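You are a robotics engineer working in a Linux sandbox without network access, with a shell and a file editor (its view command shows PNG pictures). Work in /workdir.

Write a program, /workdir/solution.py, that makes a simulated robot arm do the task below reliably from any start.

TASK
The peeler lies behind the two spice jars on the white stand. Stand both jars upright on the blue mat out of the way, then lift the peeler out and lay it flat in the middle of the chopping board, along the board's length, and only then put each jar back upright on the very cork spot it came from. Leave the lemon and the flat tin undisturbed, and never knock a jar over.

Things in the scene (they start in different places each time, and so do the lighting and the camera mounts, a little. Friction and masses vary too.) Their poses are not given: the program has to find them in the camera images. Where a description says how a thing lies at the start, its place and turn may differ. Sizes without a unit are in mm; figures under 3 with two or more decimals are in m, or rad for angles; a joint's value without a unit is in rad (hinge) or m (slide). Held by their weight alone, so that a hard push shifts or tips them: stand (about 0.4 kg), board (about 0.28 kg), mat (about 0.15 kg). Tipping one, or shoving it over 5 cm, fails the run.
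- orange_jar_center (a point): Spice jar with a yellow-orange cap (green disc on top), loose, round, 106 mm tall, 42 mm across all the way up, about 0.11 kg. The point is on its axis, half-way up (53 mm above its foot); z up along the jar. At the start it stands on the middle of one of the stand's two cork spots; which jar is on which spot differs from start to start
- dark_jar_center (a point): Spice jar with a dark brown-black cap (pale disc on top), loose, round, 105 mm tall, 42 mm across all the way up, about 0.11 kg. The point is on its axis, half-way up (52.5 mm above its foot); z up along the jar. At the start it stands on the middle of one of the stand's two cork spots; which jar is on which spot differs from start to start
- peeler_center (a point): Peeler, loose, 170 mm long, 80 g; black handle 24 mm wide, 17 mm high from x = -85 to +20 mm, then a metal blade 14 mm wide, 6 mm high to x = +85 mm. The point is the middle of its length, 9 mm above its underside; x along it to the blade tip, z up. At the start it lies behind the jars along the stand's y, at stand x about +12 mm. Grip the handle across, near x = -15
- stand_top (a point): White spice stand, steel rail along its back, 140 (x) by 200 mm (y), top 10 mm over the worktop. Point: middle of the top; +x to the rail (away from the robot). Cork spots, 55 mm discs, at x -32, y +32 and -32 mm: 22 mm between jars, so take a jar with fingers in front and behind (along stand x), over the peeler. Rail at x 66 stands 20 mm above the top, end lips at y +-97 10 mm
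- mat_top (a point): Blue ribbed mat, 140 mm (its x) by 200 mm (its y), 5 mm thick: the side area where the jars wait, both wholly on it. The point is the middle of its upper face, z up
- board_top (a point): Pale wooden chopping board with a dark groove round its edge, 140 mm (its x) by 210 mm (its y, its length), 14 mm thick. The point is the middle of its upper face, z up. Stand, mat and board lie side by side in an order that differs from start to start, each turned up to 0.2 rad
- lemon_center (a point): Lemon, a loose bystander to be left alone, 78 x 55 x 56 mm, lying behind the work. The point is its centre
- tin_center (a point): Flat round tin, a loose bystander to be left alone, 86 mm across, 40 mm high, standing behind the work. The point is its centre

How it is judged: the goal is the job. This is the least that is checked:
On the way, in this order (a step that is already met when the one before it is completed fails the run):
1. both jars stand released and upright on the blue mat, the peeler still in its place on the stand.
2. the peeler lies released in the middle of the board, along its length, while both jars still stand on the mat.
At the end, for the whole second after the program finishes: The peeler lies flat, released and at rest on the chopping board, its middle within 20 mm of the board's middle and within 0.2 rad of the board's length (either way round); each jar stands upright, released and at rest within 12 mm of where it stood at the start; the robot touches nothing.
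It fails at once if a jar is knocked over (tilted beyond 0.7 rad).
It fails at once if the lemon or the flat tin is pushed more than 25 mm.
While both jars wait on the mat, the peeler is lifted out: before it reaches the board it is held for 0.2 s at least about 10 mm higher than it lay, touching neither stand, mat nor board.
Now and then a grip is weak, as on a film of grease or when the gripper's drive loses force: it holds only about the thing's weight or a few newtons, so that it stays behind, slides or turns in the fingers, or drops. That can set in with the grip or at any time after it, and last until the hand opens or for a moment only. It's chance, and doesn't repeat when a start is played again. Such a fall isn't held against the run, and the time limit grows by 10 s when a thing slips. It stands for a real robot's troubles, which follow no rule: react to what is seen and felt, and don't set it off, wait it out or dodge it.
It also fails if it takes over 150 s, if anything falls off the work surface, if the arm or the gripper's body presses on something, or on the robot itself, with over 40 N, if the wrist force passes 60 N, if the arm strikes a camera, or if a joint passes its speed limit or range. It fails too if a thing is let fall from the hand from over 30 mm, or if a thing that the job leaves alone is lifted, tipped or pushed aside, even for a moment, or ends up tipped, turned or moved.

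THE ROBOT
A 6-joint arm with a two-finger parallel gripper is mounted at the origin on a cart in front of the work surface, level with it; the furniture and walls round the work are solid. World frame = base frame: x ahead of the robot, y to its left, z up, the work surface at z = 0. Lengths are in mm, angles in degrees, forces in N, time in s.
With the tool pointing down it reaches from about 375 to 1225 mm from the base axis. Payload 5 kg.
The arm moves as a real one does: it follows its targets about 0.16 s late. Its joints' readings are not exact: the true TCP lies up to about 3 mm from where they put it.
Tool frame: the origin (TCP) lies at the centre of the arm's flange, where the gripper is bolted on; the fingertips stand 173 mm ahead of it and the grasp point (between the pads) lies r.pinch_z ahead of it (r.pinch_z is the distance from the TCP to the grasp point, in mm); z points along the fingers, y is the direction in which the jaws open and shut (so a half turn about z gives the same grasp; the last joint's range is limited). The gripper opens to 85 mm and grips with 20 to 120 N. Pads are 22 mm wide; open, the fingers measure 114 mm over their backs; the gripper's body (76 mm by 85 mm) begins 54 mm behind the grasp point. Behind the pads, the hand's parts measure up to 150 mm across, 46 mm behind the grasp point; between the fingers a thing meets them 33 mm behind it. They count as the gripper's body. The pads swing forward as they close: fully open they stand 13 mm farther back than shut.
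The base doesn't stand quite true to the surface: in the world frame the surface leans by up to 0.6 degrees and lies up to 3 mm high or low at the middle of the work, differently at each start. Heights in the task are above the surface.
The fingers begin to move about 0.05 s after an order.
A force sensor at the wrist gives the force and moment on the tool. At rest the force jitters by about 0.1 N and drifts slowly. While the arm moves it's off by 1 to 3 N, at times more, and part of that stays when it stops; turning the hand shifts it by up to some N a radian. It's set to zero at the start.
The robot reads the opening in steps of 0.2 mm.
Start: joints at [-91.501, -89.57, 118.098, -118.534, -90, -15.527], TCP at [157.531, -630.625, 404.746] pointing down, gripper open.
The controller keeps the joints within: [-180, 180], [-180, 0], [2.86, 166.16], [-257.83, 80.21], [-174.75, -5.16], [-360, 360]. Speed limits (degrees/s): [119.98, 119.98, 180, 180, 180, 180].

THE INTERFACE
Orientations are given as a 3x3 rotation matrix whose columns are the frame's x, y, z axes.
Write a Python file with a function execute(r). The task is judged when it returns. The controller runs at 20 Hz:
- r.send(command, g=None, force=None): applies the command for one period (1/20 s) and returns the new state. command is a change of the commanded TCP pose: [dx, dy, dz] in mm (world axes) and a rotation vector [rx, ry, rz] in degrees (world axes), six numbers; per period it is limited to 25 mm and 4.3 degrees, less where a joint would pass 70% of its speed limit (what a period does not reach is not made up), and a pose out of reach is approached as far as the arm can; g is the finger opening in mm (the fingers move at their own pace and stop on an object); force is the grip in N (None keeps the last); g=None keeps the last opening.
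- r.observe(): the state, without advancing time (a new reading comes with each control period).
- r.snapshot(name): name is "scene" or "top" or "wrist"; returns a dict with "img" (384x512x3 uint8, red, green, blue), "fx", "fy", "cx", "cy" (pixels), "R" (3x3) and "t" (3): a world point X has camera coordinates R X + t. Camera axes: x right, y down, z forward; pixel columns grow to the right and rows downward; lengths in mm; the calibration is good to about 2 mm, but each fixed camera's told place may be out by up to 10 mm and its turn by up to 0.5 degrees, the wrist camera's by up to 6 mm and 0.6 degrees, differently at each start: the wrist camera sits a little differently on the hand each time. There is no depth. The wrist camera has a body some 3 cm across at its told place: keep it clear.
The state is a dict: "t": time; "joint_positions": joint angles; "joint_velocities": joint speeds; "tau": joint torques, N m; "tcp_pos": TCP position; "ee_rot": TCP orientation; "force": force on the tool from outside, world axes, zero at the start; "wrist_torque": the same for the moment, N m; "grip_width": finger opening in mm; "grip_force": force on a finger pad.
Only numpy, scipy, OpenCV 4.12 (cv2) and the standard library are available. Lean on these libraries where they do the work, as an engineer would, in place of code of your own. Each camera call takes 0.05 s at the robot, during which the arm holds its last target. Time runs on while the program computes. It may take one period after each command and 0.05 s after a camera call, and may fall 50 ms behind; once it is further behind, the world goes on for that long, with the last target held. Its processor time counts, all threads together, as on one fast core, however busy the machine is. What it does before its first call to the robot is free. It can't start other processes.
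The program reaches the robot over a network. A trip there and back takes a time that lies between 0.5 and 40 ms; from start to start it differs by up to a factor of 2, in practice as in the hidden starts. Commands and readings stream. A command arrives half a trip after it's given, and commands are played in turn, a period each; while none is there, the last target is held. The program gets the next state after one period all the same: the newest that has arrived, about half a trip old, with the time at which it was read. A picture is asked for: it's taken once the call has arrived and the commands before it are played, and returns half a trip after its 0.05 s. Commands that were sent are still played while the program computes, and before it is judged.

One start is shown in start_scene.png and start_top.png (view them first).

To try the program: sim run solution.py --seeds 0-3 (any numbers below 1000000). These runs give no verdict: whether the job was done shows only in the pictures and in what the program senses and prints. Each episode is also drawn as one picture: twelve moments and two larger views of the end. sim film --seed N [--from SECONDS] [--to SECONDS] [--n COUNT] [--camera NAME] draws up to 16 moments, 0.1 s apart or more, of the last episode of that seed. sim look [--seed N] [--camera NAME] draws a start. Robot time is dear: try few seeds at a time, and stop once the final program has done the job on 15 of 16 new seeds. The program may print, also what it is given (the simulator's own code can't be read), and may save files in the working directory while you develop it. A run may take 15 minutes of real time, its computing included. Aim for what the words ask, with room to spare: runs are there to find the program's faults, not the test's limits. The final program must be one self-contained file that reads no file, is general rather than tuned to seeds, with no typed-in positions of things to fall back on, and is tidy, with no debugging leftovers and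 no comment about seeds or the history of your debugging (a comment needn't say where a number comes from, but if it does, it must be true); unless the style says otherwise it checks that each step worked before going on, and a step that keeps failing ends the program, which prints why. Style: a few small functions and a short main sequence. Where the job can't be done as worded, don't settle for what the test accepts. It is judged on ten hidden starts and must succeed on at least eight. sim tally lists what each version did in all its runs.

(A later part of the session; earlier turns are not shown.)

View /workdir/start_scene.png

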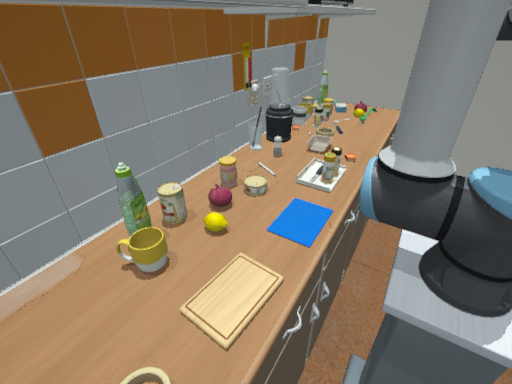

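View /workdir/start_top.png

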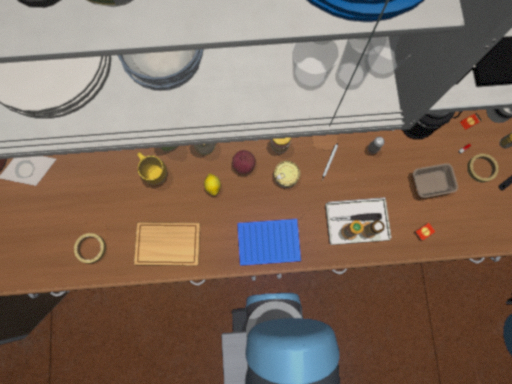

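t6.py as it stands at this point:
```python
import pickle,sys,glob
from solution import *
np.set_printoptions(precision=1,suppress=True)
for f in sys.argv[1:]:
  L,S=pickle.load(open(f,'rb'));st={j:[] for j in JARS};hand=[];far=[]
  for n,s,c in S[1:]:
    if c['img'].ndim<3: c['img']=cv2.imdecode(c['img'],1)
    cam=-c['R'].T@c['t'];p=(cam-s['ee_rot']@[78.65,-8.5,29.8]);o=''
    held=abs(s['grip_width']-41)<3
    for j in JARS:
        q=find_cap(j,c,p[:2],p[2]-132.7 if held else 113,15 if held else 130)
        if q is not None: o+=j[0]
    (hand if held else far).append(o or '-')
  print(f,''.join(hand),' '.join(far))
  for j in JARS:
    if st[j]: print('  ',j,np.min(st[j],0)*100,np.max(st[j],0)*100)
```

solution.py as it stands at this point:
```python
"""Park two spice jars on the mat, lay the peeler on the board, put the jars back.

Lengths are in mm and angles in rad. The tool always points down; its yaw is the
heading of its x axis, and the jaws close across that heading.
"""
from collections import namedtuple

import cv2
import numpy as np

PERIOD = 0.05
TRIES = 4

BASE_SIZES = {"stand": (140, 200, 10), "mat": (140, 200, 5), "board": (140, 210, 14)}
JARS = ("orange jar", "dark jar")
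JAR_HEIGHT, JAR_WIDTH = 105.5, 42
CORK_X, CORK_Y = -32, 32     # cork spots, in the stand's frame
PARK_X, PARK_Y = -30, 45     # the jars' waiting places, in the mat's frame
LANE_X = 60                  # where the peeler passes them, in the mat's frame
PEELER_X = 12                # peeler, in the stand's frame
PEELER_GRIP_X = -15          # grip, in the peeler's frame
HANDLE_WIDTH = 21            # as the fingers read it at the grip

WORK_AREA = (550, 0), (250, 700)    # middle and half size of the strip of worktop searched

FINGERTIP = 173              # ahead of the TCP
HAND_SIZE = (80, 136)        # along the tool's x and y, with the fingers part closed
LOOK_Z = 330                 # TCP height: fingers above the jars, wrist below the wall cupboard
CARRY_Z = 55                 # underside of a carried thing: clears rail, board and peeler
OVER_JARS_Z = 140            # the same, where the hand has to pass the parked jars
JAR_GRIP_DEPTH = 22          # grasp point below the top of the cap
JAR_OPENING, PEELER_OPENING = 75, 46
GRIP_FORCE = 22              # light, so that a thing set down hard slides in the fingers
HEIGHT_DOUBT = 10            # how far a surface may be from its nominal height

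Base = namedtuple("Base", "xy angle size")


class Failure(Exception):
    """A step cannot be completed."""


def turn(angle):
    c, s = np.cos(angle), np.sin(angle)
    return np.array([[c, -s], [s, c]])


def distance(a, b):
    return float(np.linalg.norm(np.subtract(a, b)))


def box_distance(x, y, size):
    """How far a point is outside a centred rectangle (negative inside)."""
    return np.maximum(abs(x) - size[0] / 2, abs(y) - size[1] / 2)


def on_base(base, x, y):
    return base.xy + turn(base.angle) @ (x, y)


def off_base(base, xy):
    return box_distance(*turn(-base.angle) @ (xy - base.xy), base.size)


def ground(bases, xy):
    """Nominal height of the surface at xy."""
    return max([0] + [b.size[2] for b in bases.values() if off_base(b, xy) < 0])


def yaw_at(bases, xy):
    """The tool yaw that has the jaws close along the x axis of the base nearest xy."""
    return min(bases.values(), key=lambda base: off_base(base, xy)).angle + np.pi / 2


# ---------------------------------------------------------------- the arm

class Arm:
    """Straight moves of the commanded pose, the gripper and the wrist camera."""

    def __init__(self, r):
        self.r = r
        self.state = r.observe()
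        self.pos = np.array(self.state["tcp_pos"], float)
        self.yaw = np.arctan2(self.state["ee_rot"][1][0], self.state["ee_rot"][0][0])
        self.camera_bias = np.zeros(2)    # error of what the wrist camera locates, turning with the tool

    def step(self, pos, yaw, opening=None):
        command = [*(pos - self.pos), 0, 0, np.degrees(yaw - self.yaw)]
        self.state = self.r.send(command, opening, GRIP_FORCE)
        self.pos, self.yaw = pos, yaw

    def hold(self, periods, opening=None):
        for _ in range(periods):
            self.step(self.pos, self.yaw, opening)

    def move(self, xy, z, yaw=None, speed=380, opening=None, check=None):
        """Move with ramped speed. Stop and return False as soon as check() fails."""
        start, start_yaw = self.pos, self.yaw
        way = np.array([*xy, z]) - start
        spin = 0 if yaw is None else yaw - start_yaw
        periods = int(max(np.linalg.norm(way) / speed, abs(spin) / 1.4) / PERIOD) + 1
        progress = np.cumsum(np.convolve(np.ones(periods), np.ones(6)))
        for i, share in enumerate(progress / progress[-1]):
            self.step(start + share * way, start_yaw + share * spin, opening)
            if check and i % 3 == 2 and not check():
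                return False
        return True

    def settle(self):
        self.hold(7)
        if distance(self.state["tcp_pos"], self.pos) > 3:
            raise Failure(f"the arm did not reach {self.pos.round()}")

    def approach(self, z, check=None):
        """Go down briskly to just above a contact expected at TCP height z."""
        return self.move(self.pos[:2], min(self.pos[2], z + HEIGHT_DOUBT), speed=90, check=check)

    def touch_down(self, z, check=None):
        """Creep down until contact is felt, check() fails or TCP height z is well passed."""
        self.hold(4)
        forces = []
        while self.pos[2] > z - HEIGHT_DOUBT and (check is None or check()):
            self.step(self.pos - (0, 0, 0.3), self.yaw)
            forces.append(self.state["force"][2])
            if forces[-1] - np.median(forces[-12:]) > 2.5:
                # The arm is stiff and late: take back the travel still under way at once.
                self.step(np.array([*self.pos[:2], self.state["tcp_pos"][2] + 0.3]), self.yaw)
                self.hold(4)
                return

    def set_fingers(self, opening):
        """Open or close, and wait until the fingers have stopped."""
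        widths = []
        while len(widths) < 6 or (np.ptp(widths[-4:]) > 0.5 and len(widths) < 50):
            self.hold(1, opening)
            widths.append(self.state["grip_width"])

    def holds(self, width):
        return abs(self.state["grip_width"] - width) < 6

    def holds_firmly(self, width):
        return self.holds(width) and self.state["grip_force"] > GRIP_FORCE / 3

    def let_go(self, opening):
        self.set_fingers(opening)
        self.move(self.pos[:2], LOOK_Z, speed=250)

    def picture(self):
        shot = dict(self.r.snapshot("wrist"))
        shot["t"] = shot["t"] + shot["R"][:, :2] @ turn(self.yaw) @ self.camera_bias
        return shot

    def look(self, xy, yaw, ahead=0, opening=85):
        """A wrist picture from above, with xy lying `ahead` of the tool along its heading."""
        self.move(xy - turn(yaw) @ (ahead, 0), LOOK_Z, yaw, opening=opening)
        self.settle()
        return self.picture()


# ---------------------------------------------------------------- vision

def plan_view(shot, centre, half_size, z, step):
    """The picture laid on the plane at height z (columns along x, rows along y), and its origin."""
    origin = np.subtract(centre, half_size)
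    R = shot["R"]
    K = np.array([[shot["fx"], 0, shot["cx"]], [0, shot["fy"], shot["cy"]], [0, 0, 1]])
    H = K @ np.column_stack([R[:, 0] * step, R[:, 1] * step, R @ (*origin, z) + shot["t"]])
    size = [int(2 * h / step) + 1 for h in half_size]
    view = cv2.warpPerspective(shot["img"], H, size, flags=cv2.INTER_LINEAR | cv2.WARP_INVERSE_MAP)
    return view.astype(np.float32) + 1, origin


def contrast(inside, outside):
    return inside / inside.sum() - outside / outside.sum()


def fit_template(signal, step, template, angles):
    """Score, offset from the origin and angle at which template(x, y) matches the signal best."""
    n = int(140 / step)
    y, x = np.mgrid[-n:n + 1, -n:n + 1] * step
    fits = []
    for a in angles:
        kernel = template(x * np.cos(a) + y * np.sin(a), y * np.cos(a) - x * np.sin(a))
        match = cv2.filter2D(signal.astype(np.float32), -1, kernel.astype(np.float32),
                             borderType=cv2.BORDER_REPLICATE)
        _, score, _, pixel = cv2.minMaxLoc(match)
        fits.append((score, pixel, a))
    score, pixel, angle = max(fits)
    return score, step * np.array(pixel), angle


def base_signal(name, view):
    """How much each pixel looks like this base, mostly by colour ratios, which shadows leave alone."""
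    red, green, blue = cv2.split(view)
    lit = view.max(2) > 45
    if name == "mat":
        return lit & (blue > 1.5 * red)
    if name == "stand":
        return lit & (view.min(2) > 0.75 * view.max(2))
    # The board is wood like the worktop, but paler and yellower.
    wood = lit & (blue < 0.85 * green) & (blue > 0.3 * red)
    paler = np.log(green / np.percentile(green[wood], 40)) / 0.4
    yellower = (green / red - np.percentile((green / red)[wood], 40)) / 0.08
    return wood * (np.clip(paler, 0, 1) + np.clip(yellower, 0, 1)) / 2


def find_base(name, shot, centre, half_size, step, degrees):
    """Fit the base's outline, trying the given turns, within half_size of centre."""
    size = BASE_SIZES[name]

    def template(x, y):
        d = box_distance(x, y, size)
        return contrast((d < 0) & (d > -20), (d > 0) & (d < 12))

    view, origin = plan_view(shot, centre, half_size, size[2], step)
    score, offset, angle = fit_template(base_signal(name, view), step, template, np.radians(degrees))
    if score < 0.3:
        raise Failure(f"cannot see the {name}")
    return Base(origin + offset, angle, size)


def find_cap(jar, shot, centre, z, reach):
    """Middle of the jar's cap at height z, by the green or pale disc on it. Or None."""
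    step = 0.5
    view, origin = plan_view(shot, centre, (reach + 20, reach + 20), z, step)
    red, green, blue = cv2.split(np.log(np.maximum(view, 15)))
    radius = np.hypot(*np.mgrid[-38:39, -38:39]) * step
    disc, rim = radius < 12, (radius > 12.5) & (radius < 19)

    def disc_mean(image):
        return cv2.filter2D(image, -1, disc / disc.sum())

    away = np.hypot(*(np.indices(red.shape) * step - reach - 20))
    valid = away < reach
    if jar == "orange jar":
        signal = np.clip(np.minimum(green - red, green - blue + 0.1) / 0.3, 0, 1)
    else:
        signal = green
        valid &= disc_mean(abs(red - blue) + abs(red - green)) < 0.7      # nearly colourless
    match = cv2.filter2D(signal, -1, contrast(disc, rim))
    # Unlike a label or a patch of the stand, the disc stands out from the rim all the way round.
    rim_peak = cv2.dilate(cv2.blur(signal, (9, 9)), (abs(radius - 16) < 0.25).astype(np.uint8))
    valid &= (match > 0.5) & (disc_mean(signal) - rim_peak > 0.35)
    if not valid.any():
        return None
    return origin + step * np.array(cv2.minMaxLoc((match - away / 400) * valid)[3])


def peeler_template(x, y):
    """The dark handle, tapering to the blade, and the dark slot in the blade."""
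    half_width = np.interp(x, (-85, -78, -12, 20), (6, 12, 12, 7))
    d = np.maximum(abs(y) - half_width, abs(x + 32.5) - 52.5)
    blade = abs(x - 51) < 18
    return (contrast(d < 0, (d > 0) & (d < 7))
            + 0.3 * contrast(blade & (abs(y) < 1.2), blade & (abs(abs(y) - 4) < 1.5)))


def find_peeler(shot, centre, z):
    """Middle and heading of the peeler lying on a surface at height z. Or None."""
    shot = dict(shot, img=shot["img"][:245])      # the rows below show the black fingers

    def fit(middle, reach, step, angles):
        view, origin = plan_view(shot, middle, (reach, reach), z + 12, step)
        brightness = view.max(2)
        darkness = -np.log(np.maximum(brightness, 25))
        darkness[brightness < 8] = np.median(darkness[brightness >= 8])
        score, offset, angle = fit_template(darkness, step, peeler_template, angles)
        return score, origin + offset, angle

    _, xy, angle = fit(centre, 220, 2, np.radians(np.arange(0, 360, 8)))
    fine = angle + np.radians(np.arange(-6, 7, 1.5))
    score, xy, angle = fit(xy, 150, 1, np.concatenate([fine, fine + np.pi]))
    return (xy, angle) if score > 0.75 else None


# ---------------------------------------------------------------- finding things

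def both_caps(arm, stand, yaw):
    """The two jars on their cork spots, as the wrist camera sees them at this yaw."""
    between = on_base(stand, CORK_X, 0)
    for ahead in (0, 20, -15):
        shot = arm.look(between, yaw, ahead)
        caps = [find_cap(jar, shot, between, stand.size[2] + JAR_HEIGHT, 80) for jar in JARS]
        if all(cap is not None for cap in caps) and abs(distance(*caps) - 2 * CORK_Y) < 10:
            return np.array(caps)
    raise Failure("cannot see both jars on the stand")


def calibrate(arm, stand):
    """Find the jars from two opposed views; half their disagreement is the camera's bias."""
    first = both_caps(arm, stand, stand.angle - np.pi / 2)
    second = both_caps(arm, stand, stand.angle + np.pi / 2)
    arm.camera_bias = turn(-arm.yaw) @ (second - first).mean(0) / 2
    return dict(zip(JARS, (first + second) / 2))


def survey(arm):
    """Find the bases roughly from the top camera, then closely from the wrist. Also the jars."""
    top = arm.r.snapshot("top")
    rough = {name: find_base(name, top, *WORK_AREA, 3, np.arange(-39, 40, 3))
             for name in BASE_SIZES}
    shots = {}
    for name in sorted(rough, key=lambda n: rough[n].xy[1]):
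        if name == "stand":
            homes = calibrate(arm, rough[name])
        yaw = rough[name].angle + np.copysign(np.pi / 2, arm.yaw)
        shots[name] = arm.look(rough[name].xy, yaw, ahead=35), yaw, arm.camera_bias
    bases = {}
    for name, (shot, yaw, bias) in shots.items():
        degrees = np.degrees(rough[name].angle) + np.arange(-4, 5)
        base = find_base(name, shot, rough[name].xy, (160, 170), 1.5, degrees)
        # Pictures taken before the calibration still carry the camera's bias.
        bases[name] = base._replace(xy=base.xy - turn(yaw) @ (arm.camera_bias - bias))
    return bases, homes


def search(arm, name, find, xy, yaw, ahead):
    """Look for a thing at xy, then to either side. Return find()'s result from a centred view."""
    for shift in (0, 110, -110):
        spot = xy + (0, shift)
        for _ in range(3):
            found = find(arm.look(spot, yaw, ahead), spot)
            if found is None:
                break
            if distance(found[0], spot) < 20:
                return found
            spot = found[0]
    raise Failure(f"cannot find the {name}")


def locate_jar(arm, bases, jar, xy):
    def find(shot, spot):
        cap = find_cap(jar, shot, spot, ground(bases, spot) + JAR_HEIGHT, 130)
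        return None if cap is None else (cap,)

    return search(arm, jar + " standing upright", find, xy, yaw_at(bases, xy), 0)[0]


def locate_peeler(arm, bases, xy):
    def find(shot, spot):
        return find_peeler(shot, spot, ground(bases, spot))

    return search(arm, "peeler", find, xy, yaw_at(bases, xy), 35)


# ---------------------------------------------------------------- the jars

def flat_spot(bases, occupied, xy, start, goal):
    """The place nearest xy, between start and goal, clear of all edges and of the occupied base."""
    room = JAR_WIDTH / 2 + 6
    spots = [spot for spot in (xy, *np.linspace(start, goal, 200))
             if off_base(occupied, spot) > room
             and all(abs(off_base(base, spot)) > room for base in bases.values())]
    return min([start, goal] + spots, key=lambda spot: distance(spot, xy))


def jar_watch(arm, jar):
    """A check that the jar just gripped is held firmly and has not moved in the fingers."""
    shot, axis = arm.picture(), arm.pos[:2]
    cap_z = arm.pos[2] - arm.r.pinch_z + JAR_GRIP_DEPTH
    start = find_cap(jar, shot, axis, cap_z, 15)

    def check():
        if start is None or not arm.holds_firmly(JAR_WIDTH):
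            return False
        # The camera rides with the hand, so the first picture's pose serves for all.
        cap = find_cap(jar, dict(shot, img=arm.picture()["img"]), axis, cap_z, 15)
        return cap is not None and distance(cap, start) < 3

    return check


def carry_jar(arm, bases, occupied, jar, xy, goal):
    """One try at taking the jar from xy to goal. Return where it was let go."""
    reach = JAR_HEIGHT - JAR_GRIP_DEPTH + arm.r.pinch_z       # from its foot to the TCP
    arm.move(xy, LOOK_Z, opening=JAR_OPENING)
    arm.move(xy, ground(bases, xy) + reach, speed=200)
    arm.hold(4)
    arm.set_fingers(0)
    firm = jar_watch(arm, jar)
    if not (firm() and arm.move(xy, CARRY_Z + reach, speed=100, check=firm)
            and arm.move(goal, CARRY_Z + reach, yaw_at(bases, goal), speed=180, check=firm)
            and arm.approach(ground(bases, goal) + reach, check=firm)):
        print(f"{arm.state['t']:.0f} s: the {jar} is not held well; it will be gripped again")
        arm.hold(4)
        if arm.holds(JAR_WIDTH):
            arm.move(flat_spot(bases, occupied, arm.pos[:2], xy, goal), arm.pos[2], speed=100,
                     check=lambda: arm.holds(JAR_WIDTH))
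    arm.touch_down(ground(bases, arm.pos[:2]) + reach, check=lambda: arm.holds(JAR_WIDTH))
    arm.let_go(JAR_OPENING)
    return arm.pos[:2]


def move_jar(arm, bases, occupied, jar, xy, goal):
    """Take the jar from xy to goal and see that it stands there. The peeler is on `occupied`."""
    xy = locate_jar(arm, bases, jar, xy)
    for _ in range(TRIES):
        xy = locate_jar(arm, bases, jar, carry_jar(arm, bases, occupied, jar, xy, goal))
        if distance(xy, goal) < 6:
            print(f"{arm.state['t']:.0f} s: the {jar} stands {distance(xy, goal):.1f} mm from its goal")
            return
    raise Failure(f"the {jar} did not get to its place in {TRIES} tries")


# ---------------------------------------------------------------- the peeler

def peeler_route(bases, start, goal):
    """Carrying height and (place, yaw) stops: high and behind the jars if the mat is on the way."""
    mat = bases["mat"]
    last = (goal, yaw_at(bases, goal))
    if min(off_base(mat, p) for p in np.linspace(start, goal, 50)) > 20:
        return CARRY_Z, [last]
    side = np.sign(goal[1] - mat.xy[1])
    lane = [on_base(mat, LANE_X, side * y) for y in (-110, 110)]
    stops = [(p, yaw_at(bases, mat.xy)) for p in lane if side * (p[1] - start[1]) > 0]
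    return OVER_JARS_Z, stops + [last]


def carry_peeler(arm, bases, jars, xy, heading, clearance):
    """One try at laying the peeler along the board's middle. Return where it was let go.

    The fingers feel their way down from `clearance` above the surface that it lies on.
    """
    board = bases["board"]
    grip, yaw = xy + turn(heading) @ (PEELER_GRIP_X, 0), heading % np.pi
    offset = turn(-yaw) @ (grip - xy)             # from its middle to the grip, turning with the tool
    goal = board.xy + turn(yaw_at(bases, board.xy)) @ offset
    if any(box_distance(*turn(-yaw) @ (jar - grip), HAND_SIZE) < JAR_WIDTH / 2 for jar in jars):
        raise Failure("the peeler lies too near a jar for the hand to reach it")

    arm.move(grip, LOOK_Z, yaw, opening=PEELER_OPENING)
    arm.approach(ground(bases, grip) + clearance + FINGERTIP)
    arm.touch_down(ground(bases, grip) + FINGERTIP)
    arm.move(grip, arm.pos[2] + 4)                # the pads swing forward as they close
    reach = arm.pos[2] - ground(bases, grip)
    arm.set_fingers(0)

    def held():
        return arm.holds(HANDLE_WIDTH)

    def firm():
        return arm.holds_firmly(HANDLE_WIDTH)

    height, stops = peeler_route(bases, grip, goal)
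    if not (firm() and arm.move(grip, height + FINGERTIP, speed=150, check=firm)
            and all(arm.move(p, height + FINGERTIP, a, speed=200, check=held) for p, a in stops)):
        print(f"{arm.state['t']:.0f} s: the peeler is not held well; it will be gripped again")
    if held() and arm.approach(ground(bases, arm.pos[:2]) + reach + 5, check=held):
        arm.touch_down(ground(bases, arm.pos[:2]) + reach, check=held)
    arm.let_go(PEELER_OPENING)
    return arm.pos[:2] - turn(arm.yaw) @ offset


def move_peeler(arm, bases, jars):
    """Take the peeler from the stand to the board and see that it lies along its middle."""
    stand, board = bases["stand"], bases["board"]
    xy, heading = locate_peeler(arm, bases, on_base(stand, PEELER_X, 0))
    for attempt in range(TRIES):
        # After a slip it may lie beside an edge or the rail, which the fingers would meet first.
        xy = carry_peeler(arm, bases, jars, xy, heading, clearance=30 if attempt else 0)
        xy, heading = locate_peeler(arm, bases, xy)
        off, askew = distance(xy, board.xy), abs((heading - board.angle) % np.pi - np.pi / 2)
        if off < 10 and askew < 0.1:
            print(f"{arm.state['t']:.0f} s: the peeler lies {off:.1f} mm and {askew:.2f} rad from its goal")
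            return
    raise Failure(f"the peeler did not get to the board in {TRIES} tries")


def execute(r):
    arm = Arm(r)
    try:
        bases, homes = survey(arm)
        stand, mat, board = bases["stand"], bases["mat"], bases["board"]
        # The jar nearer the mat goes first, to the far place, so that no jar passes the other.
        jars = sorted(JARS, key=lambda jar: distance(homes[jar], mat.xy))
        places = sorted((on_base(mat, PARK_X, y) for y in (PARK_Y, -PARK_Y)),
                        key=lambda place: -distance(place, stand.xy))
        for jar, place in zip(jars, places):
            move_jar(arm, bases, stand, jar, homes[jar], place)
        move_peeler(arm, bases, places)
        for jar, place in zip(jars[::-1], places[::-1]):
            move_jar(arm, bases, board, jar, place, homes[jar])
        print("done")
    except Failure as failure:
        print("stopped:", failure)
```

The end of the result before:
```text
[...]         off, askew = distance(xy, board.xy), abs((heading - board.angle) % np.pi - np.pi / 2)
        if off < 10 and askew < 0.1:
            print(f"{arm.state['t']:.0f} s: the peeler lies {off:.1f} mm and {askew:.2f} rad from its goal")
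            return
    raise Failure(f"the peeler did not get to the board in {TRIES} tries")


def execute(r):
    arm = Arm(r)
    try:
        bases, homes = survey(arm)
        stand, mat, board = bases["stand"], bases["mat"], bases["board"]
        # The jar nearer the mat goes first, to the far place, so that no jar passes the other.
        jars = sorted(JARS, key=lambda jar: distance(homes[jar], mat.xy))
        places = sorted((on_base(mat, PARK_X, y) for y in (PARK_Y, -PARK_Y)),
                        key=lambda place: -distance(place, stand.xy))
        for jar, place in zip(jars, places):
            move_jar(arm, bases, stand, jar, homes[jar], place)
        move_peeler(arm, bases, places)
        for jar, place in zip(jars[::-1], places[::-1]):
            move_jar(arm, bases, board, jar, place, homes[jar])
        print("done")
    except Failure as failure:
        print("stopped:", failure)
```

```bash
cd /workdir; python3 - <<'E'
s=open('solution.py').read()
def rep(a,b):
    global s
    assert s.count(a)==1,a
    s=s.replace(a,b)
a=s.index("    away = np.hypot");b=s.index("    if not valid.any")
s=s[:a]+'''    def rim_peak(image):
        return cv2.dilate(cv2.blur(image, (9, 9)), (abs(radius - 16) < 0.25).astype(np.uint8))

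    if jar == "orange jar":
        signal = np.clip(np.minimum(green - red, green - blue + 0.1) / 0.3, 0, 1)
        valid = rim_peak(blue - green) < -0.1                             # a yellow rim
    else:
        signal = (green + blue) / 2
        valid = disc_mean(abs(red - blue) + abs(red - green)) < 0.7       # a nearly colourless disc
    match = cv2.filter2D(signal, -1, contrast(disc, rim))
    away = np.hypot(*(np.indices(red.shape) * step - reach - 20))
    # Unlike a patch of the stand, the disc stands out from the rim all the way round.
    valid &= (match > 0.5) & (disc_mean(signal) - rim_peak(signal) > 0.35) & (away < reach)
'''+s[b:]
rep("    def look(self, xy, yaw, ahead=0, opening=85):","    def look(self, xy, yaw, ahead=0):")
rep("LOOK_Z, yaw, opening=opening)","LOOK_Z, yaw, opening=85)")
open('solution.py','w').write(s)
t=s.replace("    return origin + step * np.array(cv2.minMaxLoc((match - away / 400) * valid)[3])","""    px=cv2.minMaxLoc((match - away / 400) * valid)[3];p=px[::-1]
    find_cap.last=(match[p],(disc_mean(signal) - rim_peak(signal))[p],-rim_peak(blue-green)[p] if jar[0]=='o' else disc_mean(abs(red - blue) + abs(red - green))[p])
    return origin+step*np.array(px)""")
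open('soltest.py','w').write(t)
E
sed -i 's/from solution/from soltest/; s/if q is not None: o+=/if q is not None: st[j].append(find_cap.last);o+=/' t6.py; python3 t6.py rec/*.pkl
```

```text
rec/221402001.pkl ooooooooooooooooooooooooodddddddddddddddddddddddd - od od od - od o d d d d od od d
   orange jar [80.4 81.2 22.1] [ 86.9  89.4 108. ]
   dark jar [78.9 65.6 11.2] [155.9 138.7  45. ]
rec/221606412.pkl ooooooooooooooooddddddddddddddddddddddddddddddoooooooooooooooo - od od od - od o d od - - od d o od
   orange jar [91.3 92.4 78.9] [ 94.5  95.5 112.9]
   dark jar [122.3 115.4  20.4] [149.7 133.9  34.8]
rec/221628363.pkl oooooooooooooooooooooooooddddddddddddddddddddddddddddddddddddddddddddddddooooooooooooooooooooooooo - od od od - od o d od - - od d o od
   orange jar [82.8 83.2 23.1] [ 91.9  92.3 112. ]
   dark jar [95.7 72.1 13.5] [155.9 137.3  41.1]
rec/221650838.pkl oooooooooooooooooooooooooooooooddddddddddddddddddddddddddddddddddddddddddddddddddddddddddddooooooooooooooooooooooooooooooo - - od od od od o d od - - od d o od
   orange jar [73.3 63.8 10. ] [ 92.7  93.3 108.3]
   dark jar [98.7 84.1 12.9] [138.8 131.9  34.1]
rec/221654493.pkl ooooooooooooooooooooooooooooddddddddddddddddddddddddddddddddddddddddddddddddddddddoooooooooooooooooooooooooooo - - od od od od o d od - - od d o od
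   orange jar [90.6 90.8 91.5] [ 95.2  96.4 123.1]
   dark jar [136.2 116.8  18.7] [176.7 148.5  38.7]
rec/221854062.pkl dddddddddddddddddddddddddddddooooooooooooooo od od od - - od d d o d - - - - - - - -
   orange jar [89.7 89.6 81.7] [ 94.6  94.7 129.4]
   dark jar [116.1  87.1  27.9] [167.4 150.2  49.8]
rec/222072356.pkl oooooooooooooooooooooooooooooooooooodddddddddddddddddddddddddddddddddddddddddddddddddddddddoooooooooooooooooooooooooooo od od od - - od o o o d d od - - - - od d o od
   orange jar [ 80.9  65.6 111.6] [ 93.4  95.4 131.9]
   dark jar [149.6 106.9  11.8] [161.6 142.4  28.4]
```

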